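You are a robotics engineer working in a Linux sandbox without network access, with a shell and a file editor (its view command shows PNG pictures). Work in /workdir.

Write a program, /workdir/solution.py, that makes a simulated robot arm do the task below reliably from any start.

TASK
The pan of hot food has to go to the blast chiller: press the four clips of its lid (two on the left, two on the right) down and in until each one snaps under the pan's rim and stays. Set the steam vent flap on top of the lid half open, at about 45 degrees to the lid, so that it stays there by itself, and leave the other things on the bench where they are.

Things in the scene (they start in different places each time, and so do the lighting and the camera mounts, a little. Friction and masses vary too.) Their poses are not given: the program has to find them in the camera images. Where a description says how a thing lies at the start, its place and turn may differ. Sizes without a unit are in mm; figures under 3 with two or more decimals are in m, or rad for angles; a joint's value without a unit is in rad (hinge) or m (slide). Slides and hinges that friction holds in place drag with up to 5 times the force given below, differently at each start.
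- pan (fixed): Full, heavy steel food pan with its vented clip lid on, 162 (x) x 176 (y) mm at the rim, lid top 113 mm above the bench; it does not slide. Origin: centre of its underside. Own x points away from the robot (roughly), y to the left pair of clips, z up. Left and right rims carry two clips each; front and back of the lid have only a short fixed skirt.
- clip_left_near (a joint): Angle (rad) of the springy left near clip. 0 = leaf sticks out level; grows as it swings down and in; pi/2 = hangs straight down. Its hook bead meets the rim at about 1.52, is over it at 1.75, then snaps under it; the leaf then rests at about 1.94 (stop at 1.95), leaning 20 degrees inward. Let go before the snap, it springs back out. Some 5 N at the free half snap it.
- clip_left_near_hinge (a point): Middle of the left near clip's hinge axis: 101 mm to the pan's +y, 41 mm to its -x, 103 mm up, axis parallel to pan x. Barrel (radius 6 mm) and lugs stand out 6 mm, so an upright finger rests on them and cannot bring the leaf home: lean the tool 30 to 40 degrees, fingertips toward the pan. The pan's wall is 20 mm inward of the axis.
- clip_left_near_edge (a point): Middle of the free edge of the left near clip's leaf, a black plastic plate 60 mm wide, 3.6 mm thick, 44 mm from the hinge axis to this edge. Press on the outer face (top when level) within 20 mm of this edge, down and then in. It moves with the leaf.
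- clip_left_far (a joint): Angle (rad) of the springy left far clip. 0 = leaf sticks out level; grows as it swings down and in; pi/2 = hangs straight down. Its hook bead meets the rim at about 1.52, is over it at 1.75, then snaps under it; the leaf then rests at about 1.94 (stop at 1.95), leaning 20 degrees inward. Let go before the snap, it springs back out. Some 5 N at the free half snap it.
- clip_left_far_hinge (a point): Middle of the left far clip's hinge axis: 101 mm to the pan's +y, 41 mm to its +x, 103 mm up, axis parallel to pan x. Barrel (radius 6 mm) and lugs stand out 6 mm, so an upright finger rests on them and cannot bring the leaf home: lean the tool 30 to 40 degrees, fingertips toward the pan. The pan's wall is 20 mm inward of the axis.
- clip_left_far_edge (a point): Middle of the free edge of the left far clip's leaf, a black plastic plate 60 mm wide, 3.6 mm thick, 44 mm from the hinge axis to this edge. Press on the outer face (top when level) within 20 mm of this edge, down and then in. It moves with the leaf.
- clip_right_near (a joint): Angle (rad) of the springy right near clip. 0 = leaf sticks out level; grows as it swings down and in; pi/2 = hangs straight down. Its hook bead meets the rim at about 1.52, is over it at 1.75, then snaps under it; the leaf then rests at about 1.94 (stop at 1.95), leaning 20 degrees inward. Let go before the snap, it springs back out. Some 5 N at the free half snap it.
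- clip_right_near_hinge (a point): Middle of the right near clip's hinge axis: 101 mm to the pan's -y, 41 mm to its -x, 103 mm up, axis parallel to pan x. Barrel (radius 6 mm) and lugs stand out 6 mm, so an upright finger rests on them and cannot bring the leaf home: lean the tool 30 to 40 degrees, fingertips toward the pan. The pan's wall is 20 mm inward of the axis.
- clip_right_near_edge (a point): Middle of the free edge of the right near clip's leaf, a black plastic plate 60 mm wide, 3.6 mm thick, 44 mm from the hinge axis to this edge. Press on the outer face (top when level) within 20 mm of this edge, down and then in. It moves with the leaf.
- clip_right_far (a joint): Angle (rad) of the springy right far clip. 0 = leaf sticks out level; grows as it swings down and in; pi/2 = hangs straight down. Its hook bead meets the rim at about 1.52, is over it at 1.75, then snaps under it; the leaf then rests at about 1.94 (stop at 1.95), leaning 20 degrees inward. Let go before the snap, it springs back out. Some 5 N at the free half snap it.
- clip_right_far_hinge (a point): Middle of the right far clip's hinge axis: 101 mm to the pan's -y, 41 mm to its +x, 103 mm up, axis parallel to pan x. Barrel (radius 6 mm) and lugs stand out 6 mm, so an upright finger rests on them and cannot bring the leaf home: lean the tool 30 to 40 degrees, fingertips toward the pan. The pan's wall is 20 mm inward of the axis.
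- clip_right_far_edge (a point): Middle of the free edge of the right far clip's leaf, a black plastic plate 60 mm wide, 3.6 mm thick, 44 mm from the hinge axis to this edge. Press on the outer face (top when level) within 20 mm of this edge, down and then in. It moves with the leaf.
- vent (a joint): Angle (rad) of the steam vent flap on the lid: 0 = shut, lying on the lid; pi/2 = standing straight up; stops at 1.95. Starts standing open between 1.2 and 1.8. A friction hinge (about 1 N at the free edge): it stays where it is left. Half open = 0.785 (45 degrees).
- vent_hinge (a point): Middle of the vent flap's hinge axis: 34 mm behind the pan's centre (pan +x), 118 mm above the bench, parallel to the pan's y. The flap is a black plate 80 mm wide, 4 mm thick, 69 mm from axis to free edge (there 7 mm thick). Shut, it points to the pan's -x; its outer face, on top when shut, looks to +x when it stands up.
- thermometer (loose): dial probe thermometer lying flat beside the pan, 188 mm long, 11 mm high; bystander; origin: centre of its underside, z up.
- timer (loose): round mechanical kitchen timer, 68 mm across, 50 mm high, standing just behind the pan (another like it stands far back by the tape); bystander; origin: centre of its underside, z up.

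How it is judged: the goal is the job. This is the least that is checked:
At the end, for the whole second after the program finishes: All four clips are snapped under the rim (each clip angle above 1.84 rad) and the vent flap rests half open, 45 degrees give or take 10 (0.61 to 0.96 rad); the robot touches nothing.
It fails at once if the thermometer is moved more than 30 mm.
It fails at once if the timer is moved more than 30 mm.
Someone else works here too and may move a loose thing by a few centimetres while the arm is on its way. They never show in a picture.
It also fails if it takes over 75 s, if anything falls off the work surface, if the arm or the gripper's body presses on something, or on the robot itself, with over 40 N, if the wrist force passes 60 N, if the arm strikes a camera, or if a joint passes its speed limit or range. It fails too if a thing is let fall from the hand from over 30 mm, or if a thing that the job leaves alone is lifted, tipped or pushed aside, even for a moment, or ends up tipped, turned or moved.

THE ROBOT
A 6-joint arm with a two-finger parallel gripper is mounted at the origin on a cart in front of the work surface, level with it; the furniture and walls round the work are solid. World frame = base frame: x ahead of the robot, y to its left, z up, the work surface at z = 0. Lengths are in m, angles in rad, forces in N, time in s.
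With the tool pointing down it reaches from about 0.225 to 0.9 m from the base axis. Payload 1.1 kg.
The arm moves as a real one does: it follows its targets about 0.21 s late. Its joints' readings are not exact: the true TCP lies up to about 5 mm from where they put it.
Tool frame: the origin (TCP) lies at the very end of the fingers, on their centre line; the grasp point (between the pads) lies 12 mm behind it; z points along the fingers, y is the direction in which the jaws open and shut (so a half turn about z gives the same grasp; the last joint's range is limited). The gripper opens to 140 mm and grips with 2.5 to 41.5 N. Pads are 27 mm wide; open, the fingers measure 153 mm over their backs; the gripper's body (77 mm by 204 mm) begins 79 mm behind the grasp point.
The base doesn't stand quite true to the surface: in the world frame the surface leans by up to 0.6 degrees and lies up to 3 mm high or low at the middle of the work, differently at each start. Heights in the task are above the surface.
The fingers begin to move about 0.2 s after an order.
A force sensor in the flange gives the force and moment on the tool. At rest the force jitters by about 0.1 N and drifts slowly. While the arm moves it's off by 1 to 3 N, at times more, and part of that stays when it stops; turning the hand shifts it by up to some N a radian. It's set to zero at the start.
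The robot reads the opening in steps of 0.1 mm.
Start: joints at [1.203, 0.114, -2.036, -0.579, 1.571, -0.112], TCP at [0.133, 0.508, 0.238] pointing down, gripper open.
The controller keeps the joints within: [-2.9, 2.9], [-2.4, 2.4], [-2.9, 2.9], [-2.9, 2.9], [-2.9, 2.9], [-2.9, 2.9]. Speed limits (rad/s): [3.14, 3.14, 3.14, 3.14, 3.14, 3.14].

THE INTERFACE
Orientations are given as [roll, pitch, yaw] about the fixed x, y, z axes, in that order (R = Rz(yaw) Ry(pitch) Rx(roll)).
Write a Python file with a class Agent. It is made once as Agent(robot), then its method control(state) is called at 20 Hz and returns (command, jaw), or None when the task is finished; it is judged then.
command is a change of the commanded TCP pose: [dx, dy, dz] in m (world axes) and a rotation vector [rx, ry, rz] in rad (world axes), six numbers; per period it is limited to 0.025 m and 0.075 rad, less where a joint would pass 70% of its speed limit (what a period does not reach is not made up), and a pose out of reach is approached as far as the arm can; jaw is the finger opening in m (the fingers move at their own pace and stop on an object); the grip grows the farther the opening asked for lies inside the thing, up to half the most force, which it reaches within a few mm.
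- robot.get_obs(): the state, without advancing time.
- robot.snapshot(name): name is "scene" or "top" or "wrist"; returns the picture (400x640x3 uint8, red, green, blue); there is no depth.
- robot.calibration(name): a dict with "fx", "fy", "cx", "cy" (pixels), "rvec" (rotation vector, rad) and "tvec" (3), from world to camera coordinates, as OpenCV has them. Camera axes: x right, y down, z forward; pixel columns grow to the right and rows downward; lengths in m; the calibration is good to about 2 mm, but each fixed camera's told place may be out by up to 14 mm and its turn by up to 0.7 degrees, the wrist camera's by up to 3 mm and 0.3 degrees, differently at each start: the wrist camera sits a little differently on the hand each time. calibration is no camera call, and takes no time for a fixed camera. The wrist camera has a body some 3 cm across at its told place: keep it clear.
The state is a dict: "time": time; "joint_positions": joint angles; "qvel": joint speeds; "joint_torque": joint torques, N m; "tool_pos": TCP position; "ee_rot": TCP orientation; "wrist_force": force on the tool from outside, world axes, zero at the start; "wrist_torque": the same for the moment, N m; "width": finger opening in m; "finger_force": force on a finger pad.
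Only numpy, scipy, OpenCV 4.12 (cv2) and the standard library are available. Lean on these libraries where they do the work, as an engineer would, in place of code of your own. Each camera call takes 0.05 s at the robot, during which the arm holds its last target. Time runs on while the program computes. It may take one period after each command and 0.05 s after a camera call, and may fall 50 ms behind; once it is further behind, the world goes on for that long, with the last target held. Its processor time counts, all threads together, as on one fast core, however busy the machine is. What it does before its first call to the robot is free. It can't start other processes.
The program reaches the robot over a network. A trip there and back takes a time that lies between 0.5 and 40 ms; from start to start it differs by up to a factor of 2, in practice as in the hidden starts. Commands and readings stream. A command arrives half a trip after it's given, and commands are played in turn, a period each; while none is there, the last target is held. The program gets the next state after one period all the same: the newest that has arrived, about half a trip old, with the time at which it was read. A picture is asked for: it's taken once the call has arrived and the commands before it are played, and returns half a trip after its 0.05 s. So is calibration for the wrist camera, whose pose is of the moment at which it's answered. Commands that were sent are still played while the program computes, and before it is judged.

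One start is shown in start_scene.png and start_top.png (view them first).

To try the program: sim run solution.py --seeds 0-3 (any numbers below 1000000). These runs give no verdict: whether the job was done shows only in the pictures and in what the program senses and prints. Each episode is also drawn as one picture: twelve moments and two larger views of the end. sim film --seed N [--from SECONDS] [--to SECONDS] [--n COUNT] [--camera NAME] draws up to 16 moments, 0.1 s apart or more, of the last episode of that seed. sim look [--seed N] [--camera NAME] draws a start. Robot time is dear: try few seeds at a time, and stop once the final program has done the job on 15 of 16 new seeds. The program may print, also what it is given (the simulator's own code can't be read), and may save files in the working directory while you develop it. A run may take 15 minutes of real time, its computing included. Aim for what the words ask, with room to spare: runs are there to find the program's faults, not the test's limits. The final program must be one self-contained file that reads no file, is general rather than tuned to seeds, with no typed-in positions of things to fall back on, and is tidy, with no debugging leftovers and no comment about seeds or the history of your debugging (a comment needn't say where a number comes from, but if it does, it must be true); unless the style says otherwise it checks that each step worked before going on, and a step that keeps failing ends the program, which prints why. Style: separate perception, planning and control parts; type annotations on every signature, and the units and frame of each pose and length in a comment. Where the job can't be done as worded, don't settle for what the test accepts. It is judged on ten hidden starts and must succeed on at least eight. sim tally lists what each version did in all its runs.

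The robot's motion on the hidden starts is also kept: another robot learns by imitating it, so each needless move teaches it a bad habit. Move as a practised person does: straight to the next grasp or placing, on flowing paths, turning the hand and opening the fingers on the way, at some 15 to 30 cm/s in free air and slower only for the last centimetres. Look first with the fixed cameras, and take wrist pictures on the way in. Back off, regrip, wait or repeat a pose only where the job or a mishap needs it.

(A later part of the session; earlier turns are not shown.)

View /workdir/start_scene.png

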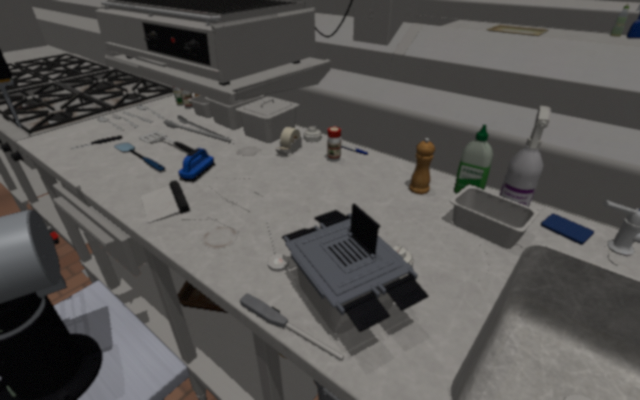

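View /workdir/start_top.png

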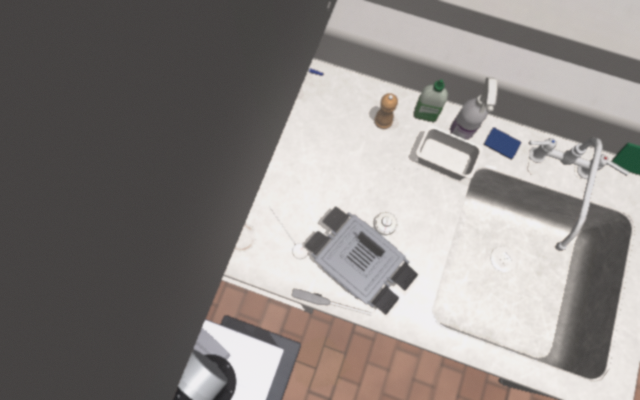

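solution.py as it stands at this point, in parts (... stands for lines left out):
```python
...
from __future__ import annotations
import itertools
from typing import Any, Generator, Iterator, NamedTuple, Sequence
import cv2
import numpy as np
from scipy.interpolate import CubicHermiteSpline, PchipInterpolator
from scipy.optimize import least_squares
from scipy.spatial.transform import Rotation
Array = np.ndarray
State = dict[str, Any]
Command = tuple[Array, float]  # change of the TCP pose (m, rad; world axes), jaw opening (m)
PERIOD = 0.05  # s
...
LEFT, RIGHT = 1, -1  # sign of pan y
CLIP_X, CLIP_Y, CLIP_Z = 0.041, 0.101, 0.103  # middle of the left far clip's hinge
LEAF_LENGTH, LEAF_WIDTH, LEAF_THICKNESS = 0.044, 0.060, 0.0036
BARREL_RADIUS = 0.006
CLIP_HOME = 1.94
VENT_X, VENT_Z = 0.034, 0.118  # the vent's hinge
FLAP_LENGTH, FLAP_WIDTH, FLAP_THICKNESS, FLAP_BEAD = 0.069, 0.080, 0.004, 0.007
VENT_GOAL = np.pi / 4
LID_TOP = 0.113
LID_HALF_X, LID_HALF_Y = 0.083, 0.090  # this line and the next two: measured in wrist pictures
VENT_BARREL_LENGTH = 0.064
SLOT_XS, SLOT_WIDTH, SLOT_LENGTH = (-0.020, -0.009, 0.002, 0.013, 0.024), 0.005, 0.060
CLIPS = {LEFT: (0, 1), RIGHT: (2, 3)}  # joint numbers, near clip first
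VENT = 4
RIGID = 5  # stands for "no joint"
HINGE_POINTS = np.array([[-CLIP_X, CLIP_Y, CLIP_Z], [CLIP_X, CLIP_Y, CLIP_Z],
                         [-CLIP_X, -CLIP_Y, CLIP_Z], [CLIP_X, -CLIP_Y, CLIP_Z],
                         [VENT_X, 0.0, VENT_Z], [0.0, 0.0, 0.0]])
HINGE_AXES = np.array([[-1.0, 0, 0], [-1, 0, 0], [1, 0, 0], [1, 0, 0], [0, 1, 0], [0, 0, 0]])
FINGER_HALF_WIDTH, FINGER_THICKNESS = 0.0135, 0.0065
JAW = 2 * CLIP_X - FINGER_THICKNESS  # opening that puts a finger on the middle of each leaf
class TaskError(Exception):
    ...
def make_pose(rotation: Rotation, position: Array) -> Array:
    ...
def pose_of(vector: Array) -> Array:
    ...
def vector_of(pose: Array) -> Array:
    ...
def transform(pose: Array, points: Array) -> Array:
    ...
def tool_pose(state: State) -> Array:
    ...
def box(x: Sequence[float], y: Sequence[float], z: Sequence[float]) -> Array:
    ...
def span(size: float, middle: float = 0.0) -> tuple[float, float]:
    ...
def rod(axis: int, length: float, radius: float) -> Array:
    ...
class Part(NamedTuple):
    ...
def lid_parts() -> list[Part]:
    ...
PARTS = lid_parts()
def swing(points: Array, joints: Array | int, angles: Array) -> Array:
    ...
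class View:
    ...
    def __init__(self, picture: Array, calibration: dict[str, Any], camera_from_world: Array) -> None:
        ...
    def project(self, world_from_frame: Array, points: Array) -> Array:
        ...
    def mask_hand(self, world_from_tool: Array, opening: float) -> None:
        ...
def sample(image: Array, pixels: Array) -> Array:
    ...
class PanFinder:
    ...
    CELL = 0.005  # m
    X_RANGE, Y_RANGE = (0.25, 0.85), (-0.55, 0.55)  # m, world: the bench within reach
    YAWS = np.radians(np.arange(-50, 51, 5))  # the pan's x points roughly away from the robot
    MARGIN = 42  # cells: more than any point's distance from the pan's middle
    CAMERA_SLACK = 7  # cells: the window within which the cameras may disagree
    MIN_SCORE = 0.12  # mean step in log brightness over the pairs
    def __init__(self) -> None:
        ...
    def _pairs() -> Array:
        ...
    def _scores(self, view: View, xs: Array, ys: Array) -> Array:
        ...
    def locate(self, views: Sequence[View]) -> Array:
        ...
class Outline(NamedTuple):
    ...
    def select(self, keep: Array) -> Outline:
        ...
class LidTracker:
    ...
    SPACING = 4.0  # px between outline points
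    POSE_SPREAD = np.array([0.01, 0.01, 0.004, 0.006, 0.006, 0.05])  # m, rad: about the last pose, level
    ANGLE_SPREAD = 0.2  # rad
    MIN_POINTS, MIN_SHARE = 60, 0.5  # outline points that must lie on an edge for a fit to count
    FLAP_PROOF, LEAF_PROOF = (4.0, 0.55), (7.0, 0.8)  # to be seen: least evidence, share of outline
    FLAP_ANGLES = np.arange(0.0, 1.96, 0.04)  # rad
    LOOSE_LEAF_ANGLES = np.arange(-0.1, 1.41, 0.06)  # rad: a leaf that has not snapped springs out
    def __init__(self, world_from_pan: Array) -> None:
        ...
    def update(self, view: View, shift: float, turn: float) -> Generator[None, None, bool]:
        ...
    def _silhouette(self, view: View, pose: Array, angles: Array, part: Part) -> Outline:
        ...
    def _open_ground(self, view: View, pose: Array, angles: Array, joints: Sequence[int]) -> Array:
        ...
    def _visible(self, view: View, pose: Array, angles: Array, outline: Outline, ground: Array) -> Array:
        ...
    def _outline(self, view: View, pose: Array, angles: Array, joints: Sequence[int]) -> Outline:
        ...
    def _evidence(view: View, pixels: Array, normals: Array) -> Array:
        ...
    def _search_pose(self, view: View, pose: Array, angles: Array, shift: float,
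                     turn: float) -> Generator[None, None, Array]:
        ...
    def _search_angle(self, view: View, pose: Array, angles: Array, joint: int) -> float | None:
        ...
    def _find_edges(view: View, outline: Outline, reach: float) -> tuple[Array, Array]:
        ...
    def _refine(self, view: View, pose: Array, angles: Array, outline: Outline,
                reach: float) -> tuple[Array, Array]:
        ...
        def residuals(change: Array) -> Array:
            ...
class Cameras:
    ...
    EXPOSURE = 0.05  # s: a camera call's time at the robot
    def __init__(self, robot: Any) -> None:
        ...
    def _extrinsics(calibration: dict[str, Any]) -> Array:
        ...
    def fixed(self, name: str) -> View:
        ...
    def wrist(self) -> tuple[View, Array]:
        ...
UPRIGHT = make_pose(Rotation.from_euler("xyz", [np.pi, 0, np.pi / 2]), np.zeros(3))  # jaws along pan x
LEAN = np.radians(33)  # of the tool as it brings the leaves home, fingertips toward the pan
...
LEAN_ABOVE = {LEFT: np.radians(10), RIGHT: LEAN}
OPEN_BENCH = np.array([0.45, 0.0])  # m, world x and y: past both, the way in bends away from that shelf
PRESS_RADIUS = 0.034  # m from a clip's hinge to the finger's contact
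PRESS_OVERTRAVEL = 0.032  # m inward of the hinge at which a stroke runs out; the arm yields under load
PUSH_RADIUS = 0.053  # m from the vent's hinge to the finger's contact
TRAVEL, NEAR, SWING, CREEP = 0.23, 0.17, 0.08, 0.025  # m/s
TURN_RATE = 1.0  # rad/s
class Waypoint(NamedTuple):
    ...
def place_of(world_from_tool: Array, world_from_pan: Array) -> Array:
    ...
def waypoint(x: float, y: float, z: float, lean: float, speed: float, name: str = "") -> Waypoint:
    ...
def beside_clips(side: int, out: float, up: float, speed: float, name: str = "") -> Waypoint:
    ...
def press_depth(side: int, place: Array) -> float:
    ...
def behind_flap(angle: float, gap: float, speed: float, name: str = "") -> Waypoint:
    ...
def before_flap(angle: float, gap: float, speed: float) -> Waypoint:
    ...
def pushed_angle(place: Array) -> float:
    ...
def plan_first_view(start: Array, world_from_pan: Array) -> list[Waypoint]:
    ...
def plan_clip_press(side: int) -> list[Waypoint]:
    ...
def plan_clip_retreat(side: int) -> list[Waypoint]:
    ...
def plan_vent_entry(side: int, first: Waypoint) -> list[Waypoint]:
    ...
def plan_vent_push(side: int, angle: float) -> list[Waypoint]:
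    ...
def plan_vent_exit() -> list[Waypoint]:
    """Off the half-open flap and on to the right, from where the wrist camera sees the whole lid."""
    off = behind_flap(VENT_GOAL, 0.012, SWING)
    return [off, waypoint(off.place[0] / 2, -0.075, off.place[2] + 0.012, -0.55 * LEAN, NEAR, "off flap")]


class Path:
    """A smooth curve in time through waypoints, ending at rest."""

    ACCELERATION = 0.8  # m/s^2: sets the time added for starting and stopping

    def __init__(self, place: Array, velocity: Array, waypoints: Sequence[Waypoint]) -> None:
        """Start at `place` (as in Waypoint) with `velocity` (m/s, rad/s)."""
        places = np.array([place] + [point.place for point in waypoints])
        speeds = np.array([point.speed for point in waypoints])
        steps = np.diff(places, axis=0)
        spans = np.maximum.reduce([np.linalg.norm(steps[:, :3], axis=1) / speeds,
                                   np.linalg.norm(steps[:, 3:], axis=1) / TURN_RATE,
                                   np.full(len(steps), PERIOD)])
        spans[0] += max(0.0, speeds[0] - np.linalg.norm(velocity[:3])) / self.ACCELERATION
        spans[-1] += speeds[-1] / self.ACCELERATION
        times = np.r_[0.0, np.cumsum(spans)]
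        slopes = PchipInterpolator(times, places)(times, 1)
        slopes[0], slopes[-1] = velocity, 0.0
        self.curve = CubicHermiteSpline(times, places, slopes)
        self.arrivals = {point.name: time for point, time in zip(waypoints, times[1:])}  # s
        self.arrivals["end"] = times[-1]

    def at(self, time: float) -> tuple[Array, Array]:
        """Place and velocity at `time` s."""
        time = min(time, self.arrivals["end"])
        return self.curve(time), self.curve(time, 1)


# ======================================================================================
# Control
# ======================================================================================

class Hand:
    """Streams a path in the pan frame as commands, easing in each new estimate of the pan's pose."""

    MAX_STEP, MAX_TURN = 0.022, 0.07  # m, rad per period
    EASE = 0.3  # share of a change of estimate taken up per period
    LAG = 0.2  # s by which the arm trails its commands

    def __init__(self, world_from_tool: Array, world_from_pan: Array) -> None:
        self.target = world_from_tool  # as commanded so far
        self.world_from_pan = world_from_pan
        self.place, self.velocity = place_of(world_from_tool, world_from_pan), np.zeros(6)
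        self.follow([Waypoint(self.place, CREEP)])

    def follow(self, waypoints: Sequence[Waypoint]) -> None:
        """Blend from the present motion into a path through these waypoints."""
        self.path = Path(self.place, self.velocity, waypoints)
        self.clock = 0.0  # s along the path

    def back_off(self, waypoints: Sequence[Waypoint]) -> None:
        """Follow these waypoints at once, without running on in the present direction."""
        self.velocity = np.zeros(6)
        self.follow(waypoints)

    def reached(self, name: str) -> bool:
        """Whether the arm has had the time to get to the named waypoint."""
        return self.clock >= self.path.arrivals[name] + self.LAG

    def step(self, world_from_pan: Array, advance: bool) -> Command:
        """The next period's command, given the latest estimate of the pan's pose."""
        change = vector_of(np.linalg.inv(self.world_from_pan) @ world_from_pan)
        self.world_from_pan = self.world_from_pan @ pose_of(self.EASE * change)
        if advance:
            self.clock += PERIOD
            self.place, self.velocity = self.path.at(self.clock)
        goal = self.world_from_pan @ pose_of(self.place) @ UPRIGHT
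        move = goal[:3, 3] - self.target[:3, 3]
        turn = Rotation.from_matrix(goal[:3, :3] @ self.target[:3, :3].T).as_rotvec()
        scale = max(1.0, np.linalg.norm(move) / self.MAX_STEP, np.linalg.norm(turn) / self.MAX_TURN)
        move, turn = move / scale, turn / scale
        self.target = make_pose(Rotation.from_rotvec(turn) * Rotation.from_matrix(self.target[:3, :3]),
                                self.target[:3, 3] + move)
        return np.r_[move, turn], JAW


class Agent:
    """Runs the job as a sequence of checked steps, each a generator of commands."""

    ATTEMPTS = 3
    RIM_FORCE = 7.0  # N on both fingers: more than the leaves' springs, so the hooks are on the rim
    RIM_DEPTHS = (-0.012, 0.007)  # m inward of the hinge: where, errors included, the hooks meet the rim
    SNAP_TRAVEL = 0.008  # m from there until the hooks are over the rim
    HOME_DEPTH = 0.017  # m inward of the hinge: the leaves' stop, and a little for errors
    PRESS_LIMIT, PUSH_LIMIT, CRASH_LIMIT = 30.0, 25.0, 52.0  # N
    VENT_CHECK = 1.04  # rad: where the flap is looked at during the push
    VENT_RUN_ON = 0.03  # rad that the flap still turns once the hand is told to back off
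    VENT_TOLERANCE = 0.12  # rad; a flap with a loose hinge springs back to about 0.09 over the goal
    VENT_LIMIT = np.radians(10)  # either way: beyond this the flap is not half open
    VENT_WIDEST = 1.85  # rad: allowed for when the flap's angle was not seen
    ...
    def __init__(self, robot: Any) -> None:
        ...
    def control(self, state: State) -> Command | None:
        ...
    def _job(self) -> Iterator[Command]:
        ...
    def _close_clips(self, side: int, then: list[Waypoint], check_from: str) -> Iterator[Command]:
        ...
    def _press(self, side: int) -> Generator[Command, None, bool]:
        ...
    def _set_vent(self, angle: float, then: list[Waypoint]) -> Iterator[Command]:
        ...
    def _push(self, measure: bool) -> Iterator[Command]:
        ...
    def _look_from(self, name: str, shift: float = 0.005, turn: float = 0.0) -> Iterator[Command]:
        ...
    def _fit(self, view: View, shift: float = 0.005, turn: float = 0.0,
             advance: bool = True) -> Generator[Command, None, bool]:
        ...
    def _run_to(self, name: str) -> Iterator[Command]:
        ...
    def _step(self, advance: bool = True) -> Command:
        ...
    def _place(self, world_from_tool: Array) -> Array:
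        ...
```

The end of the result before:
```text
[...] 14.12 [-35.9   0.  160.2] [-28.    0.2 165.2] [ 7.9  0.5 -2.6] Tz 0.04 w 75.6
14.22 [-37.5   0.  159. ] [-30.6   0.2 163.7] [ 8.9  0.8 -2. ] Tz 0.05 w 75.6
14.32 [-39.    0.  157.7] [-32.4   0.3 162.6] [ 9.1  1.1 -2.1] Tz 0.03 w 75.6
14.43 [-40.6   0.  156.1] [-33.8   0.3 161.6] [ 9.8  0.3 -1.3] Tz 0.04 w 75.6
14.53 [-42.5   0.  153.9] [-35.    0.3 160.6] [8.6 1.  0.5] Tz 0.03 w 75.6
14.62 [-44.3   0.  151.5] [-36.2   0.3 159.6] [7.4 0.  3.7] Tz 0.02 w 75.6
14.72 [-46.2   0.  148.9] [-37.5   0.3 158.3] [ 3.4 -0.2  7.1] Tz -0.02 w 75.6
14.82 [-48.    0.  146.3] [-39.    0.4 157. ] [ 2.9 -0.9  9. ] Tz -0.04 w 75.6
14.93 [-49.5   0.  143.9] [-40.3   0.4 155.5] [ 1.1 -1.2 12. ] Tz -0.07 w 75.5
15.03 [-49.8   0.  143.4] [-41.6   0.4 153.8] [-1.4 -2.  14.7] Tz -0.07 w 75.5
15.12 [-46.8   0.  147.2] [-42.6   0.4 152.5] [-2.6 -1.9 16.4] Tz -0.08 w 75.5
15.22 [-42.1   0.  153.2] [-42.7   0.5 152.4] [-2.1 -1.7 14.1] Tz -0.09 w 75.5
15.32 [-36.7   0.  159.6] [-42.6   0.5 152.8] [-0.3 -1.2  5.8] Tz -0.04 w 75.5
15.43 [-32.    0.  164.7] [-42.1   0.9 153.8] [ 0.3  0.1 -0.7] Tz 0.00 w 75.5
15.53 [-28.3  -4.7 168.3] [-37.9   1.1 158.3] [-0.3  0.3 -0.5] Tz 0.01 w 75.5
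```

```bash
cd /workdir; sed -i 's/VENT_RUN_ON = 0.03 /VENT_RUN_ON = 0.05 /' solution.py; cat solution.py | sed -n 1,330p; awk 'length>115' solution.py
```

```bash
cd /workdir; sed -n '330,$p' solution.py
```

```text
"""Snap the four clips of a food pan's lid and set its steam vent half open.

The fingers are opened to the clips' spacing, so one stroke presses both clips of a
side. The hand works across the pan: left clips, vent, right clips.

Units: m, rad, N, s; px where pixels are meant. Frames:
  world   the robot's base frame.
  pan     origin in the middle of the pan's underside, x away from the robot, y left, z up.
  tool    origin at the fingertips (TCP), z along the fingers, y across the jaws.
  camera  x right, y down, z forward.
A pose is a 4x4 matrix; `a_from_b` takes coordinates in frame b to frame a.
"""
from __future__ import annotations

import itertools
from typing import Any, Generator, Iterator, NamedTuple, Sequence

import cv2
import numpy as np
from scipy.interpolate import CubicHermiteSpline, PchipInterpolator
from scipy.optimize import least_squares
from scipy.spatial.transform import Rotation

Array = np.ndarray
State = dict[str, Any]
Command = tuple[Array, float]  # change of the TCP pose (m, rad; world axes), jaw opening (m)

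PERIOD = 0.05  # s

# ======================================================================================
# The pan (m, rad; pan frame) and the hand (m; tool frame)
# ======================================================================================

LEFT, RIGHT = 1, -1  # sign of pan y
CLIP_X, CLIP_Y, CLIP_Z = 0.041, 0.101, 0.103  # middle of the left far clip's hinge
LEAF_LENGTH, LEAF_WIDTH, LEAF_THICKNESS = 0.044, 0.060, 0.0036
BARREL_RADIUS = 0.006
CLIP_HOME = 1.94
VENT_X, VENT_Z = 0.034, 0.118  # the vent's hinge
FLAP_LENGTH, FLAP_WIDTH, FLAP_THICKNESS, FLAP_BEAD = 0.069, 0.080, 0.004, 0.007
VENT_GOAL = np.pi / 4
LID_TOP = 0.113
LID_HALF_X, LID_HALF_Y = 0.083, 0.090  # this line and the next two: measured in wrist pictures
VENT_BARREL_LENGTH = 0.064
SLOT_XS, SLOT_WIDTH, SLOT_LENGTH = (-0.020, -0.009, 0.002, 0.013, 0.024), 0.005, 0.060

CLIPS = {LEFT: (0, 1), RIGHT: (2, 3)}  # joint numbers, near clip first
VENT = 4
RIGID = 5  # stands for "no joint"
HINGE_POINTS = np.array([[-CLIP_X, CLIP_Y, CLIP_Z], [CLIP_X, CLIP_Y, CLIP_Z],
                         [-CLIP_X, -CLIP_Y, CLIP_Z], [CLIP_X, -CLIP_Y, CLIP_Z],
                         [VENT_X, 0.0, VENT_Z], [0.0, 0.0, 0.0]])
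HINGE_AXES = np.array([[-1.0, 0, 0], [-1, 0, 0], [1, 0, 0], [1, 0, 0], [0, 1, 0], [0, 0, 0]])

FINGER_HALF_WIDTH, FINGER_THICKNESS = 0.0135, 0.0065
JAW = 2 * CLIP_X - FINGER_THICKNESS  # opening that puts a finger on the middle of each leaf


class TaskError(Exception):
    """A step has failed for good; the message says why."""


def make_pose(rotation: Rotation, position: Array) -> Array:
    """4x4 pose from a rotation and a position (m)."""
    pose = np.eye(4)
    pose[:3, :3], pose[:3, 3] = rotation.as_matrix(), position
    return pose


def pose_of(vector: Array) -> Array:
    """4x4 pose from [position (m), rotation vector (rad)]."""
    return make_pose(Rotation.from_rotvec(vector[3:6]), vector[:3])


def vector_of(pose: Array) -> Array:
    """[position (m), rotation vector (rad)] of a 4x4 pose."""
    return np.r_[pose[:3, 3], Rotation.from_matrix(pose[:3, :3]).as_rotvec()]


def transform(pose: Array, points: Array) -> Array:
    """Points (..., 3; m) in frame b taken to frame a by the pose a_from_b."""
    return points @ pose[:3, :3].T + pose[:3, 3]


def tool_pose(state: State) -> Array:
    """world_from_tool as the robot reads it."""
    return make_pose(Rotation.from_euler("xyz", state["ee_rot"]), state["tool_pos"])


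# ======================================================================================
# Perception
# ======================================================================================

def box(x: Sequence[float], y: Sequence[float], z: Sequence[float]) -> Array:
    """Corners (m) of an axis-aligned box with the given ranges."""
    return np.array(list(itertools.product(x, y, z)))


def span(size: float, middle: float = 0.0) -> tuple[float, float]:
    """Range (m) of the given size about a middle."""
    return middle - size / 2, middle + size / 2


def rod(axis: int, length: float, radius: float) -> Array:
    """Corners (m) of a 12-sided rod along x (axis 0) or y (axis 1), about the origin."""
    turns = np.linspace(0, 2 * np.pi, 12, endpoint=False)
    corners = [(end, radius * np.cos(a), radius * np.sin(a)) for end in span(length) for a in turns]
    return np.array(corners)[:, [axis, 1 - axis, 2]]


class Part(NamedTuple):
    """A dark convex piece of the lid."""
    corners: Array  # m, pan axes, from its joint's hinge point, at joint angle 0
    joint: int


def lid_parts() -> list[Part]:
    """The barrels, leaves, slots and flap, which all look darker than what is around them."""
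    parts = []
    for side, joints in CLIPS.items():
        for joint in joints:
            parts.append(Part(rod(0, LEAF_WIDTH, BARREL_RADIUS) + HINGE_POINTS[joint], RIGID))
            parts.append(Part(box(span(LEAF_WIDTH), (0, side * LEAF_LENGTH), span(LEAF_THICKNESS)), joint))
    parts += [Part(box(span(SLOT_WIDTH, x), span(SLOT_LENGTH), [LID_TOP]), RIGID) for x in SLOT_XS]
    bead = FLAP_BEAD / 2
    parts.append(Part(box((-bead, bead - FLAP_LENGTH), span(FLAP_WIDTH), span(FLAP_THICKNESS)), VENT))
    parts.append(Part(rod(1, FLAP_WIDTH, bead) + [bead - FLAP_LENGTH, 0, 0], VENT))
    parts.append(Part(rod(1, VENT_BARREL_LENGTH, bead) + HINGE_POINTS[VENT], RIGID))
    return parts


PARTS = lid_parts()


def swing(points: Array, joints: Array | int, angles: Array) -> Array:
    """Pan-frame places (m) of part points, given their joint numbers and the 5 joint angles."""
    turns = Rotation.from_rotvec(HINGE_AXES * np.append(angles, 0.0)[:, None]).as_matrix()
    return (turns[joints] @ points[..., None])[..., 0] + HINGE_POINTS[joints]


class View:
    """One picture, as log brightness, with the camera that took it."""

    def __init__(self, picture: Array, calibration: dict[str, Any], camera_from_world: Array) -> None:
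        grey = cv2.cvtColor(picture, cv2.COLOR_RGB2GRAY).astype(np.float32)
        self.image = cv2.GaussianBlur(np.log(grey + 15.0), (0, 0), 0.7)
        self.focal = np.array([calibration["fx"], calibration["fy"]])  # px
        self.centre = np.array([calibration["cx"], calibration["cy"]])  # px
        self.camera_from_world = camera_from_world
        self.clear = np.zeros(grey.shape, np.float32)  # 1 where the picture can be used
        self.clear[3:-3, 3:-3] = 1.0

    def project(self, world_from_frame: Array, points: Array) -> Array:
        """Pixels of points (..., 3; m) given in some frame."""
        seen = transform(self.camera_from_world @ world_from_frame, points)
        return seen[..., :2] / np.maximum(seen[..., 2:], 0.01) * self.focal + self.centre

    def mask_hand(self, world_from_tool: Array, opening: float) -> None:
        """Rule out the pixels that the fingers and the gripper's body cover (opening in m)."""
        shapes = [box((-0.060, 0.005), span(0.24), [-0.091])]
        for sign in (1, -1):
            inner = sign * (opening / 2 - 0.003)
            tip = box((-0.018, 0.015), (inner, inner + sign * 0.012), [0.001])
            root = box((-0.020, 0.016), (inner, inner + sign * 0.020), [-0.085])
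            carriage = box((-0.020, 0.014), (inner, inner + sign * 0.045), (-0.076, -0.091))
            shapes += [np.vstack([tip, root]), carriage]
        for shape in shapes:
            hull = cv2.convexHull(self.project(world_from_tool, shape).astype(np.int32))
            cv2.fillConvexPoly(self.clear, hull, 0.0)


def sample(image: Array, pixels: Array) -> Array:
    """Image values at pixels (rows, columns, 2); zero outside the image."""
    if pixels.size == 0:
        return np.zeros(pixels.shape[:-1], np.float32)
    return cv2.remap(image, pixels.astype(np.float32), None, cv2.INTER_LINEAR)


class PanFinder:
    """Finds the pan in the fixed cameras by scoring every place and turn on the bench.

    The score compares pairs of points of which one should look darker than the other.
    Each pair's say is capped, so shadows and hidden parts do little harm.
    """

    CELL = 0.005  # m
    X_RANGE, Y_RANGE = (0.25, 0.85), (-0.55, 0.55)  # m, world: the bench within reach
    YAWS = np.radians(np.arange(-50, 51, 5))  # the pan's x points roughly away from the robot
    MARGIN = 42  # cells: more than any point's distance from the pan's middle
    CAMERA_SLACK = 7  # cells: the window within which the cameras may disagree
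    MIN_SCORE = 0.12  # mean step in log brightness over the pairs

    def __init__(self) -> None:
        self.pairs = self._pairs()

    @staticmethod
    def _pairs() -> Array:
        """(n, 2, 3) m, pan frame: a dark point and a lighter one."""
        pairs = []
        for sx, sy in itertools.product((1, -1), repeat=2):
            for out, z in ((0.006, CLIP_Z), (0.024, CLIP_Z - 0.008)):
                y = sy * (CLIP_Y + out)
                pairs.append([(sx * (CLIP_X + 0.020), y, z), (sx * (CLIP_X + 0.048), y, z)])
                pairs.append([(sx * (CLIP_X - 0.020), y, z), (0.0, y, z)])
            for x in sx * (CLIP_X + np.array([-0.015, 0.015])):
                pairs.append([(x, sy * (CLIP_Y + 0.005), CLIP_Z), (x, sy * (LID_HALF_Y - 0.012), LID_TOP)])
                pairs.append([(x, sy * (CLIP_Y + 0.024), CLIP_Z - 0.008),
                              (x, sy * (CLIP_Y + LEAF_LENGTH + 0.015), CLIP_Z - 0.008)])
            for y in (sy * 0.025, sy * 0.070):
                pairs.append([(sx * (LID_HALF_X - 0.010), y, CLIP_Z), (sx * (LID_HALF_X + 0.012), y, CLIP_Z)])
            z = VENT_Z + 0.02 + 0.012 * sx
            pairs.append([(VENT_X, sy * 0.028, z), (VENT_X, sy * 0.056, z)])
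            pairs.append([(VENT_X, sy * 0.018, z), (-0.055, sy * 0.030, LID_TOP)])
        return np.array(pairs)

    def _scores(self, view: View, xs: Array, ys: Array) -> Array:
        """Score by yaw, x and y of the pan; xs and ys (m, world) reach MARGIN beyond the search."""
        plans = {}
        for z in np.unique(self.pairs[..., 2]):
            plane = np.stack(np.meshgrid(xs, ys, [z], indexing="ij"), axis=-1)[:, :, 0]
            plans[z] = cv2.remap(view.image, view.project(np.eye(4), plane).astype(np.float32), None,
                                 cv2.INTER_LINEAR, borderMode=cv2.BORDER_REPLICATE)
        rows, columns = len(xs) - 2 * self.MARGIN, len(ys) - 2 * self.MARGIN
        scores = np.zeros((len(self.YAWS), rows, columns), np.float32)
        for score, yaw in zip(scores, self.YAWS):
            turned = self.pairs @ Rotation.from_euler("z", yaw).as_matrix().T
            for cells, heights in zip(np.rint(turned[..., :2] / self.CELL).astype(int) + self.MARGIN,
                                      self.pairs[..., 2]):
                dark, light = (plans[z][i:i + rows, j:j + columns] for (i, j), z in zip(cells, heights))
                score += np.clip(light - dark, -0.4, 0.4)
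        return scores / len(self.pairs)

    def locate(self, views: Sequence[View]) -> Array:
        """world_from_pan, good to a centimetre or two and a few degrees."""
        pad = self.MARGIN * self.CELL
        xs, ys = (np.arange(low - pad, high + pad, self.CELL) for low, high in (self.X_RANGE, self.Y_RANGE))
        scores = np.array([self._scores(view, xs, ys) for view in views])
        window = np.ones((self.CAMERA_SLACK,) * 2, np.uint8)
        agreed = np.mean([[cv2.dilate(score, window) for score in camera] for camera in scores], axis=0)
        if agreed.max() < self.MIN_SCORE:
            raise TaskError("the fixed cameras do not show the pan")
        turn, row, column = np.unravel_index(np.argmax(agreed + scores.mean(axis=0)), agreed.shape)
        position = np.array([xs[row + self.MARGIN], ys[column + self.MARGIN], 0.0])
        return make_pose(Rotation.from_euler("z", self.YAWS[turn]), position)


class Outline(NamedTuple):
    """Points on the silhouettes of the lid's parts."""
    points: Array  # (n, 3) m, as in Part.corners
    joints: Array  # (n,)
    pixels: Array  # (n, 2) px
    normals: Array  # (n, 2) unit vectors in the picture, from dark to light

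    def select(self, keep: Array) -> Outline:
        """The points for which `keep` is true."""
        return Outline(*(field[keep] for field in self))


class LidTracker:
    """Fits the pan's pose and joint angles to the edges in wrist pictures.

    The long methods are generators that yield between pieces of work, so that the
    caller can keep the arm moving meanwhile.
    """

    SPACING = 4.0  # px between outline points
    POSE_SPREAD = np.array([0.01, 0.01, 0.004, 0.006, 0.006, 0.05])  # m, rad: about the last pose, level
    ANGLE_SPREAD = 0.2  # rad
    MIN_POINTS, MIN_SHARE = 60, 0.5  # outline points that must lie on an edge for a fit to count
    FLAP_PROOF, LEAF_PROOF = (4.0, 0.55), (7.0, 0.8)  # to be seen: least evidence, share of outline
    FLAP_ANGLES = np.arange(0.0, 1.96, 0.04)  # rad
    LOOSE_LEAF_ANGLES = np.arange(-0.1, 1.41, 0.06)  # rad: a leaf that has not snapped springs out

    def __init__(self, world_from_pan: Array) -> None:
        self.world_from_pan = world_from_pan
        self.angles = np.array([0.4, 0.4, 0.4, 0.4, 1.5])  # rad: four clips and vent, first guesses
        self.seen: set[int] = set()  # of the last good fit: the flap, and leaves found sticking out

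    def update(self, view: View, shift: float, turn: float) -> Generator[None, None, bool]:
        """Fit a picture, searching `shift` (m) and `turn` (rad) about the last pose; True if it fits."""
        angles = self.angles.copy()
        pose = yield from self._search_pose(view, self.world_from_pan, angles, shift, turn)
        pose, _ = self._refine(view, pose, angles, self._outline(view, pose, angles, [RIGID]), 3.0)
        seen = set()
        for joint in range(5):
            if joint == 2:
                yield
            angle = self._search_angle(view, pose, angles, joint)
            if angle is not None:
                angles[joint] = angle
                seen.add(joint)
        yield
        joints = [RIGID, *seen]
        for reach in (4.0, 2.0):
            pose, angles = self._refine(view, pose, angles, self._outline(view, pose, angles, joints), reach)
        offsets, found = self._find_edges(view, self._outline(view, pose, angles, joints), 2.0)
        on_edge = found & (np.abs(offsets) < 1.2)
        if on_edge.sum() < max(self.MIN_POINTS, self.MIN_SHARE * len(on_edge)):
            return False
        self.world_from_pan, self.angles, self.seen = pose, angles, seen
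        return True

    def _silhouette(self, view: View, pose: Array, angles: Array, part: Part) -> Outline:
        """Evenly spaced points round one part, hidden or not; pose is world_from_pan."""
        corners = view.project(pose, swing(part.corners, part.joint, angles))
        hull = cv2.convexHull(corners.astype(np.float32), returnPoints=False)[:, 0]
        after = np.roll(hull, -1)
        sides = corners[after] - corners[hull]
        lengths = np.maximum(np.linalg.norm(sides, axis=1), 1e-6)
        ends = np.cumsum(lengths)
        along = np.arange(self.SPACING / 2, ends[-1], self.SPACING)
        side = np.searchsorted(ends, along)
        back = ((ends[side] - along) / lengths[side])[:, None]
        points = back * part.corners[hull[side]] + (1 - back) * part.corners[after[side]]
        normals = sides[side][:, ::-1] * [1, -1] / lengths[side, None]
        pixels = view.project(pose, swing(points, part.joint, angles))
        return Outline(points, np.full(len(points), part.joint), pixels, normals)

    def _open_ground(self, view: View, pose: Array, angles: Array, joints: Sequence[int]) -> Array:
        """Image that is 1 where neither the hand nor a dark part on these joints is seen."""
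        ground = view.clear.copy()
        for part in PARTS:
            if part.joint in joints:
                corners = view.project(pose, swing(part.corners, part.joint, angles))
                cv2.fillConvexPoly(ground, cv2.convexHull(np.rint(corners).astype(np.int32)), 0.0)
        return ground

    def _visible(self, view: View, pose: Array, angles: Array, outline: Outline, ground: Array) -> Array:
        """Which outline points border on open ground and are not hidden by the pan."""
        points = swing(outline.points, outline.joints, angles)
    lean = LEAN_ABOVE[side] + (LEAN - LEAN_ABOVE[side]) * np.interp(up, [-PRESS_RADIUS, -0.022, 0.01], [1, 0.35, 0])
```

```text
        points = swing(outline.points, outline.joints, angles)
        rays = np.linalg.inv(view.camera_from_world @ pose)[:3, 3] - points
        body = np.array([[-LID_HALF_X, -LID_HALF_Y, CLIP_Z - 0.005], [LID_HALF_X, LID_HALF_Y, LID_TOP - 0.002]])
        hits = (body[:, None] - points) / np.where(rays == 0, 1e-9, rays)
        hidden = np.maximum(hits.min(axis=0).max(axis=1), 0.0) < hits.max(axis=0).min(axis=1)
        outside = sample(ground, (outline.pixels + 2.5 * outline.normals)[None])[0]
        inside = sample(view.clear, (outline.pixels - 2.5 * outline.normals)[None])[0]
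        return ~hidden & (outside > 0.7) & (inside > 0.7)

    def _outline(self, view: View, pose: Array, angles: Array, joints: Sequence[int]) -> Outline:
        """The visible outline of the parts on these joints."""
        pieces = [self._silhouette(view, pose, angles, part) for part in PARTS if part.joint in joints]
        outline = Outline(*map(np.concatenate, zip(*pieces)))
        outline = outline.select(self._visible(view, pose, angles, outline,
                                               self._open_ground(view, pose, angles, range(6))))
        # Near a slot or a barrel, the flap's edge cannot be told from theirs.
        apart = cv2.erode(self._open_ground(view, pose, angles, [RIGID]), np.ones((9, 9), np.uint8))
        return outline.select((outline.joints != VENT) | (sample(apart, outline.pixels[None])[0] > 0.7))

    @staticmethod
    def _evidence(view: View, pixels: Array, normals: Array) -> Array:
        """Per point (rows, columns): above zero on a dark-to-light edge, below zero off it."""
        step = sample(view.image, pixels + 1.8 * normals) - sample(view.image, pixels - 1.8 * normals)
        return (np.clip(step, -0.2, 0.8) - 0.2) * sample(view.clear, pixels)

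    def _search_pose(self, view: View, pose: Array, angles: Array, shift: float,
                     turn: float) -> Generator[None, None, Array]:
        """The best world_from_pan on a grid of shifts (m) and turns (rad) on the bench."""
        joints = [RIGID, VENT, *np.flatnonzero(angles[:VENT] < CLIP_HOME)]
        outline = self._outline(view, pose, angles, joints)
        outline = outline.select(slice(None, None, max(1, len(outline.points) // 120)))
        if len(outline.points) == 0:
            return pose
        points = swing(outline.points, outline.joints, angles)
        ticks = np.linspace(-shift, shift, 2 * round(shift / 0.0025) + 1)
        shifts = box(ticks, ticks, [0.0])
        best, best_score = pose, -np.inf
        for count, yaw in enumerate(np.linspace(-turn, turn, 2 * round(turn / 0.035) + 1)):
            if count % 3 == 2:
                yield
            turned = pose @ pose_of(np.array([0, 0, 0, 0, 0, yaw]))
            pixels = view.project(turned, points + shifts[:, None])
            scores = self._evidence(view, pixels, outline.normals).sum(axis=1)
            if scores.max() > best_score:
                best = turned @ make_pose(Rotation.identity(), shifts[scores.argmax()])
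                best_score = scores.max()
        return best

    def _search_angle(self, view: View, pose: Array, angles: Array, joint: int) -> float | None:
        """The angle (rad) at which the flap is seen, or a leaf is seen sticking out; None if it is not.

        Most of the plate's outline has to show, so that a shadow's edge does not pass for it.
        """
        ground = self._open_ground(view, pose, angles, [RIGID])
        plate = next(part for part in PARTS if part.joint == joint)
        best_score, share = self.FLAP_PROOF if joint == VENT else self.LEAF_PROOF
        best = None
        trial = angles.copy()
        for angle in self.FLAP_ANGLES if joint == VENT else self.LOOSE_LEAF_ANGLES:
            trial[joint] = angle
            outline = self._silhouette(view, pose, trial, plate)
            own = sample(ground, (outline.pixels - 1.5 * outline.normals)[None])[0] > 0.7
            outline = outline.select(own & self._visible(view, pose, trial, outline, ground))
            evidence = self._evidence(view, outline.pixels[None], outline.normals)
            if evidence.sum() > best_score and np.mean(evidence > 0) > share:
                best, best_score = float(angle), evidence.sum()
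        return best

    @staticmethod
    def _find_edges(view: View, outline: Outline, reach: float) -> tuple[Array, Array]:
        """Offset (px) along each normal to the steepest rise within `reach` px, and if it is an edge."""
        ticks = np.arange(-reach - 1, reach + 1.01, 0.25)
        profiles = sample(view.image, outline.pixels[:, None] + ticks[:, None] * outline.normals[:, None])
        rises = profiles[:, 8:] - profiles[:, :-8]
        return ticks[4:-4][rises.argmax(axis=1)], rises.max(axis=1) > 0.15

    def _refine(self, view: View, pose: Array, angles: Array, outline: Outline,
                reach: float) -> tuple[Array, Array]:
        """world_from_pan and joint angles (rad) that pull the outline onto edges within `reach` px."""
        offsets, found = self._find_edges(view, outline, reach)
        outline = outline.select(found)
        edges = outline.pixels + offsets[found, None] * outline.normals
        level = pose_of(vector_of(self.world_from_pan) * [1, 1, 1, 0, 0, 1])
        drift = vector_of(np.linalg.inv(level) @ pose)

        def residuals(change: Array) -> Array:
            """Softened edge distances, then the priors, for a change of pose (m, rad) and angles (rad)."""
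            points = swing(outline.points, outline.joints, angles + change[6:])
            misses = ((view.project(pose @ pose_of(change), points) - edges) * outline.normals).sum(axis=1)
            return np.r_[misses / (1 + (misses / 0.5) ** 2) ** 0.25,
                         (drift + change[:6]) / self.POSE_SPREAD, change[6:] / self.ANGLE_SPREAD]

        change = least_squares(residuals, np.zeros(11), max_nfev=6,
                               x_scale=np.r_[self.POSE_SPREAD, [self.ANGLE_SPREAD] * 5]).x
        return pose @ pose_of(change), angles + change[6:]


class Cameras:
    """Takes pictures and works out where the camera was at that moment."""

    EXPOSURE = 0.05  # s: a camera call's time at the robot

    def __init__(self, robot: Any) -> None:
        """The arm must be at rest."""
        self.robot = robot
        self.wrist_calibration = robot.calibration("wrist")
        self.camera_from_tool = self._extrinsics(self.wrist_calibration) @ tool_pose(robot.get_obs())

    @staticmethod
    def _extrinsics(calibration: dict[str, Any]) -> Array:
        """camera_from_world."""
        return pose_of(np.r_[calibration["tvec"], calibration["rvec"]])

    def fixed(self, name: str) -> View:
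        """A picture from a fixed camera."""
        calibration = self.robot.calibration(name)
        return View(self.robot.snapshot(name), calibration, self._extrinsics(calibration))

    def wrist(self) -> tuple[View, Array]:
        """A wrist picture and world_from_tool at that moment; the arm may be moving."""
        before = self.robot.get_obs()
        picture = self.robot.snapshot("wrist")
        after = self.robot.get_obs()
        share = np.clip(1 - self.EXPOSURE / max(after["time"] - before["time"], self.EXPOSURE), 0, 1)
        start = tool_pose(before)
        world_from_tool = start @ pose_of(share * vector_of(np.linalg.inv(start) @ tool_pose(after)))
        view = View(picture, self.wrist_calibration, self.camera_from_tool @ np.linalg.inv(world_from_tool))
        view.mask_hand(world_from_tool, after["width"])
        return view, world_from_tool


# ======================================================================================
# Planning
# ======================================================================================

UPRIGHT = make_pose(Rotation.from_euler("xyz", [np.pi, 0, np.pi / 2]), np.zeros(3))  # jaws along pan x
LEAN = np.radians(33)  # of the tool as it brings the leaves home, fingertips toward the pan
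# Lean (rad) above the leaves. A low shelf overhangs the back left of the bench, so on the left the
# hand comes down nearly upright and rolls with the leaves.
LEAN_ABOVE = {LEFT: np.radians(10), RIGHT: LEAN}
OPEN_BENCH = np.array([0.45, 0.0])  # m, world x and y: past both, the way in bends away from that shelf
PRESS_RADIUS = 0.034  # m from a clip's hinge to the finger's contact
PRESS_OVERTRAVEL = 0.032  # m inward of the hinge at which a stroke runs out; the arm yields under load
PUSH_RADIUS = 0.053  # m from the vent's hinge to the finger's contact
TRAVEL, NEAR, SWING, CREEP = 0.23, 0.17, 0.08, 0.025  # m/s
TURN_RATE = 1.0  # rad/s


class Waypoint(NamedTuple):
    """A place for the hand, the speed (m/s) on the way to it, and a name to wait for it by."""
    place: Array  # pan frame: TCP position (m), then rotation vector (rad) away from UPRIGHT
    speed: float
    name: str = ""


def place_of(world_from_tool: Array, world_from_pan: Array) -> Array:
    """A tool pose as a Waypoint's place."""
    return vector_of(np.linalg.inv(world_from_pan) @ world_from_tool @ UPRIGHT.T)


def waypoint(x: float, y: float, z: float, lean: float, speed: float, name: str = "") -> Waypoint:
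    """TCP at (x, y, z) m in the pan frame, the hand leaning `lean` rad toward the pan's left."""
    return Waypoint(np.array([x, y, z, -lean, 0.0, 0.0]), speed, name)


def beside_clips(side: int, out: float, up: float, speed: float, name: str = "") -> Waypoint:
    """The fingers' leading corners `out` m outward of and `up` m above a side's hinge axis."""
    lean = LEAN_ABOVE[side] + (LEAN - LEAN_ABOVE[side]) * np.interp(up, [-PRESS_RADIUS, -0.022, 0.01], [1, 0.35, 0])
    return waypoint(0.0, side * (CLIP_Y + out + FINGER_HALF_WIDTH * np.cos(lean)),
                    CLIP_Z + up - FINGER_HALF_WIDTH * np.sin(lean), side * lean, speed, name)


def press_depth(side: int, place: Array) -> float:
    """How far (m) the fingers' leading corners are inward of a side's hinge axis."""
    return CLIP_Y + FINGER_HALF_WIDTH * np.cos(LEAN) - side * place[1]


def behind_flap(angle: float, gap: float, speed: float, name: str = "") -> Waypoint:
    """Upright hand, the far finger's tip `gap` m off the outer face of the flap at `angle` rad."""
    cos, sin, lift = np.cos(angle), np.sin(angle), FLAP_THICKNESS / 2 + gap
    return waypoint(VENT_X - PUSH_RADIUS * cos + lift * sin - JAW / 2, 0.0,
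                    VENT_Z + PUSH_RADIUS * sin + lift * cos, 0.0, speed, name)


def before_flap(angle: float, gap: float, speed: float) -> Waypoint:
    """Upright hand, the near finger's pad `gap` m before the free edge of the flap at `angle` rad."""
    radius = FLAP_LENGTH - FLAP_BEAD / 2
    return waypoint(VENT_X - radius * np.cos(angle) - FLAP_BEAD / 2 - gap + JAW / 2, 0.0,
                    VENT_Z + radius * np.sin(angle) - 0.012, 0.0, speed)


def pushed_angle(place: Array) -> float:
    """The angle (rad) of a flap that lies against the far finger's tip."""
    ahead, up = VENT_X - place[0] - JAW / 2, place[2] - VENT_Z
    return float(np.arctan2(up, ahead) - FLAP_THICKNESS / 2 / np.hypot(ahead, up))


def plan_first_view(start: Array, world_from_pan: Array) -> list[Waypoint]:
    """From the place `start` to where the wrist camera sees the lid, well above the flap."""
    view = beside_clips(LEFT, 0.012, 0.125, TRAVEL, "over pan")
    depth = np.min(transform(world_from_pan, view.place[:3])[:2] - OPEN_BENCH)
    via = start + 0.75 * (view.place - start)
    via[:3] -= 0.4 * max(depth, 0.0) * (world_from_pan[0, :3] + world_from_pan[1, :3])
    return [Waypoint(via, TRAVEL), view]


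def plan_clip_press(side: int) -> list[Waypoint]:
    """Down onto a side's leaves, round their hinge, then level and slowly inward over the rim."""
    arc = [beside_clips(side, PRESS_RADIUS * np.cos(angle), -PRESS_RADIUS * np.sin(angle), speed)
           for angle, speed in ((0.1, 0.12), (0.7, SWING), (1.3, SWING))]
    return [beside_clips(side, PRESS_RADIUS + 0.003, 0.030, NEAR, "above leaves"), *arc,
            beside_clips(side, 0.0, -PRESS_RADIUS, CREEP),
            beside_clips(side, -PRESS_OVERTRAVEL, -PRESS_RADIUS, CREEP)]


def plan_clip_retreat(side: int) -> list[Waypoint]:
    """Out and up, clear of the barrels and of any leaf that springs back."""
    return [beside_clips(side, 0.022, -0.016, 0.12), beside_clips(side, 0.036, 0.045, NEAR, "off clips")]


def plan_vent_entry(side: int, first: Waypoint) -> list[Waypoint]:
    """In from one side to the waypoint `first`, the flap passing between the fingers."""
    x, _, z = first.place[:3]
    return [waypoint(x, side * 0.100, z + 0.004, side * 0.7 * LEAN_ABOVE[side], NEAR, "beside flap"), first]


def plan_vent_push(side: int, angle: float) -> list[Waypoint]:
    """Round the vent's hinge from `angle` rad to past half open; a flap too far shut is raised first."""
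    if angle > VENT_GOAL:
        path = plan_vent_entry(side, behind_flap(angle, 0.012, NEAR, "behind flap"))
    else:
        raised = VENT_GOAL + 0.4
        path = plan_vent_entry(side, before_flap(angle, 0.010, NEAR))
        path += [before_flap(a, 0.0, 2 * CREEP) for a in np.linspace(angle, raised, 3)]
        path.append(behind_flap(raised, 0.012, SWING, "behind flap"))
        angle = raised
    stages = [angle] + [a for a in VENT_GOAL + np.array([0.7, 0.45, 0.25, 0.0, -0.4]) if a < angle - 0.08]
    return path + [behind_flap(a, 0.0, SWING if a > VENT_GOAL + 0.2 else CREEP) for a in stages]


def plan_vent_exit() -> list[Waypoint]:
    """Off the half-open flap and on to the right, from where the wrist camera sees the whole lid."""
    off = behind_flap(VENT_GOAL, 0.012, SWING)
    return [off, waypoint(off.place[0] / 2, -0.075, off.place[2] + 0.012, -0.55 * LEAN, NEAR, "off flap")]


class Path:
    """A smooth curve in time through waypoints, ending at rest."""

    ACCELERATION = 0.8  # m/s^2: sets the time added for starting and stopping

    def __init__(self, place: Array, velocity: Array, waypoints: Sequence[Waypoint]) -> None:
        """Start at `place` (as in Waypoint) with `velocity` (m/s, rad/s)."""
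        places = np.array([place] + [point.place for point in waypoints])
        speeds = np.array([point.speed for point in waypoints])
        steps = np.diff(places, axis=0)
        spans = np.maximum.reduce([np.linalg.norm(steps[:, :3], axis=1) / speeds,
                                   np.linalg.norm(steps[:, 3:], axis=1) / TURN_RATE,
                                   np.full(len(steps), PERIOD)])
        spans[0] += max(0.0, speeds[0] - np.linalg.norm(velocity[:3])) / self.ACCELERATION
        spans[-1] += speeds[-1] / self.ACCELERATION
        times = np.r_[0.0, np.cumsum(spans)]
        slopes = PchipInterpolator(times, places)(times, 1)
        slopes[0], slopes[-1] = velocity, 0.0
        self.curve = CubicHermiteSpline(times, places, slopes)
        self.arrivals = {point.name: time for point, time in zip(waypoints, times[1:])}  # s
        self.arrivals["end"] = times[-1]

    def at(self, time: float) -> tuple[Array, Array]:
        """Place and velocity at `time` s."""
        time = min(time, self.arrivals["end"])
        return self.curve(time), self.curve(time, 1)


# ======================================================================================
# Control
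# ======================================================================================

class Hand:
    """Streams a path in the pan frame as commands, easing in each new estimate of the pan's pose."""

    MAX_STEP, MAX_TURN = 0.022, 0.07  # m, rad per period
    EASE = 0.3  # share of a change of estimate taken up per period
    LAG = 0.2  # s by which the arm trails its commands

    def __init__(self, world_from_tool: Array, world_from_pan: Array) -> None:
        self.target = world_from_tool  # as commanded so far
        self.world_from_pan = world_from_pan
        self.place, self.velocity = place_of(world_from_tool, world_from_pan), np.zeros(6)
        self.follow([Waypoint(self.place, CREEP)])

    def follow(self, waypoints: Sequence[Waypoint]) -> None:
        """Blend from the present motion into a path through these waypoints."""
        self.path = Path(self.place, self.velocity, waypoints)
        self.clock = 0.0  # s along the path

    def back_off(self, waypoints: Sequence[Waypoint]) -> None:
        """Follow these waypoints at once, without running on in the present direction."""
        self.velocity = np.zeros(6)
        self.follow(waypoints)

    def reached(self, name: str) -> bool:
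        """Whether the arm has had the time to get to the named waypoint."""
        return self.clock >= self.path.arrivals[name] + self.LAG

    def step(self, world_from_pan: Array, advance: bool) -> Command:
        """The next period's command, given the latest estimate of the pan's pose."""
        change = vector_of(np.linalg.inv(self.world_from_pan) @ world_from_pan)
        self.world_from_pan = self.world_from_pan @ pose_of(self.EASE * change)
        if advance:
            self.clock += PERIOD
            self.place, self.velocity = self.path.at(self.clock)
        goal = self.world_from_pan @ pose_of(self.place) @ UPRIGHT
        move = goal[:3, 3] - self.target[:3, 3]
        turn = Rotation.from_matrix(goal[:3, :3] @ self.target[:3, :3].T).as_rotvec()
        scale = max(1.0, np.linalg.norm(move) / self.MAX_STEP, np.linalg.norm(turn) / self.MAX_TURN)
        move, turn = move / scale, turn / scale
        self.target = make_pose(Rotation.from_rotvec(turn) * Rotation.from_matrix(self.target[:3, :3]),
                                self.target[:3, 3] + move)
        return np.r_[move, turn], JAW


class Agent:
    """Runs the job as a sequence of checked steps, each a generator of commands."""

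    ATTEMPTS = 3
    RIM_FORCE = 7.0  # N on both fingers: more than the leaves' springs, so the hooks are on the rim
    RIM_DEPTHS = (-0.012, 0.007)  # m inward of the hinge: where, errors included, the hooks meet the rim
    SNAP_TRAVEL = 0.008  # m from there until the hooks are over the rim
    HOME_DEPTH = 0.017  # m inward of the hinge: the leaves' stop, and a little for errors
    PRESS_LIMIT, PUSH_LIMIT, CRASH_LIMIT = 30.0, 25.0, 52.0  # N
    VENT_CHECK = 1.04  # rad: where the flap is looked at during the push
    VENT_RUN_ON = 0.05  # rad that the flap still turns once the hand is told to back off
    VENT_TOLERANCE = 0.12  # rad; a flap with a loose hinge springs back to about 0.09 over the goal
    VENT_LIMIT = np.radians(10)  # either way: beyond this the flap is not half open
    VENT_WIDEST = 1.85  # rad: allowed for when the flap's angle was not seen

    cameras: Cameras
    lid: LidTracker
    hand: Hand

    def __init__(self, robot: Any) -> None:
        self.finder = PanFinder()
        self.robot = robot
        self.state: State = {}
        self.vent_offset = 0.0  # rad: the flap's true angle less what the finger's place implies
        self.job = self._job()

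    def control(self, state: State) -> Command | None:
        """The next command, or None when the job is over."""
        self.state = state
        try:
            if np.linalg.norm(state["wrist_force"]) > self.CRASH_LIMIT:
                raise TaskError("the hand has run into something")
            return next(self.job, None)
        except TaskError as error:
            print(f"Giving up: {error}.")
            return None

    def _job(self) -> Iterator[Command]:
        """The whole job. Each step is checked while the hand is already heading for the next."""
        self.cameras = Cameras(self.robot)
        world_from_pan = self.finder.locate([self.cameras.fixed("top"), self.cameras.fixed("scene")])
        self.lid = LidTracker(world_from_pan)
        self.hand = Hand(tool_pose(self.state), world_from_pan)
        self.hand.follow(plan_first_view(self.hand.place, world_from_pan) + plan_clip_press(LEFT))
        yield from self._look_from("over pan", shift=0.035, turn=0.1)
        flap = self.lid.angles[VENT] if VENT in self.lid.seen else self.VENT_WIDEST
        yield from self._close_clips(LEFT, then=plan_vent_push(LEFT, flap), check_from="beside flap")
        yield from self._set_vent(flap, then=plan_clip_press(RIGHT))
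        yield from self._close_clips(RIGHT, then=[], check_from="off clips")
        if abs(self.lid.angles[VENT] - VENT_GOAL) > self.VENT_LIMIT:
            raise TaskError("the vent has not stayed half open")
        print(f"Done: four clips snapped, vent at {np.degrees(self.lid.angles[VENT]):.0f} degrees.")

    def _close_clips(self, side: int, then: list[Waypoint], check_from: str) -> Iterator[Command]:
        """Finish the press that is under way, head along `then`, and check from the named waypoint."""
        for _ in range(self.ATTEMPTS):
            pressed = yield from self._press(side)
            self.hand.back_off(plan_clip_retreat(side) + then)
            self.lid.angles[list(CLIPS[side])] = CLIP_HOME
            yield from self._look_from(check_from)
            if pressed and self.lid.seen.isdisjoint(CLIPS[side]):
                return
            self.hand.follow([beside_clips(side, 0.040, 0.055, NEAR)] + plan_clip_press(side))
        raise TaskError(f"the {'left' if side == LEFT else 'right'} clips will not snap")

    def _press(self, side: int) -> Generator[Command, None, bool]:
        """Go on with a stroke until the hooks are felt to have passed the rim; False if it is blocked."""
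        yield from self._run_to("above leaves")
        unloaded = self.state["wrist_force"]
        outward = side * self.lid.world_from_pan[:3, 1]
        goal = self.HOME_DEPTH
        while not self.hand.reached("end"):
            force = (self.state["wrist_force"] - unloaded) @ outward
            depth = press_depth(side, self._place(tool_pose(self.state)))
            if force > self.RIM_FORCE and depth > self.RIM_DEPTHS[0]:
                goal = min(goal, depth + self.SNAP_TRAVEL)
            if depth >= goal:
                return True
            if force > self.PRESS_LIMIT:
                return depth > self.RIM_DEPTHS[1]  # beyond the rim, what resists is the leaves' stop
            yield self._step()
        return False

    def _set_vent(self, angle: float, then: list[Waypoint]) -> Iterator[Command]:
        """Finish the push from `angle` rad that is under way, check it, and head along `then`."""
        for tolerance in [self.VENT_TOLERANCE] * (self.ATTEMPTS - 1) + [self.VENT_LIMIT]:
            yield from self._push(measure=angle > self.VENT_CHECK + 0.08)
            self.hand.back_off(plan_vent_exit() + then)
            self.lid.angles[VENT] = VENT_GOAL
            yield from self._look_from("off flap")
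            if VENT not in self.lid.seen:
                raise TaskError("the wrist camera does not show the vent flap")
            angle = self.lid.angles[VENT]
            if abs(angle - VENT_GOAL) < tolerance:
                return
            self.vent_offset += np.clip(angle - VENT_GOAL, -0.2, 0.2)
            self.hand.follow(plan_vent_push(RIGHT, angle))
        raise TaskError(f"the vent will not stay half open (it is at {np.degrees(angle):.0f} degrees)")

    def _push(self, measure: bool) -> Iterator[Command]:
        """Go on with a push until the flap is half open; `measure` takes a picture of it on the way."""
        yield from self._run_to("behind flap")
        unloaded = self.state["wrist_force"]
        while not self.hand.reached("end"):
            angle = pushed_angle(self._place(tool_pose(self.state))) + self.vent_offset
            force = np.linalg.norm(self.state["wrist_force"] - unloaded)
            if angle < VENT_GOAL + self.VENT_RUN_ON or force > self.PUSH_LIMIT:
                return
            if measure and angle < self.VENT_CHECK:
                measure = False
                self.lid.angles[VENT] = angle
                view, world_from_tool = self.cameras.wrist()
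                fitted = yield from self._fit(view)
                offset = self.lid.angles[VENT] - pushed_angle(self._place(world_from_tool))
                if fitted and VENT in self.lid.seen and abs(offset) < 0.2:
                    self.vent_offset = offset
            else:
                yield self._step()

    def _look_from(self, name: str, shift: float = 0.005, turn: float = 0.0) -> Iterator[Command]:
        """Fit the lid in passing the named waypoint; if that fails, stop and search wider (m, rad)."""
        yield from self._run_to(name)
        for attempt in range(self.ATTEMPTS):
            view, _ = self.cameras.wrist()
            if (yield from self._fit(view, shift + 0.01 * attempt, turn + 0.04 * attempt, attempt == 0)):
                return
        raise TaskError("the wrist camera does not show the lid where it should be")

    def _fit(self, view: View, shift: float = 0.005, turn: float = 0.0,
             advance: bool = True) -> Generator[Command, None, bool]:
        """Fit a picture (as LidTracker.update), giving a command between the pieces of work."""
        work = self.lid.update(view, shift, turn)
        while True:
            try:
                next(work)
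            except StopIteration as finished:
                return finished.value
            yield self._step(advance)

    def _run_to(self, name: str) -> Iterator[Command]:
        """Follow the path as far as the named waypoint."""
        while not self.hand.reached(name):
            yield self._step()

    def _step(self, advance: bool = True) -> Command:
        """One period along the path, or in place."""
        return self.hand.step(self.lid.world_from_pan, advance)

    def _place(self, world_from_tool: Array) -> Array:
        """A tool pose in the pan frame, as in Waypoint."""
        return place_of(world_from_tool, self.lid.world_from_pan)
```

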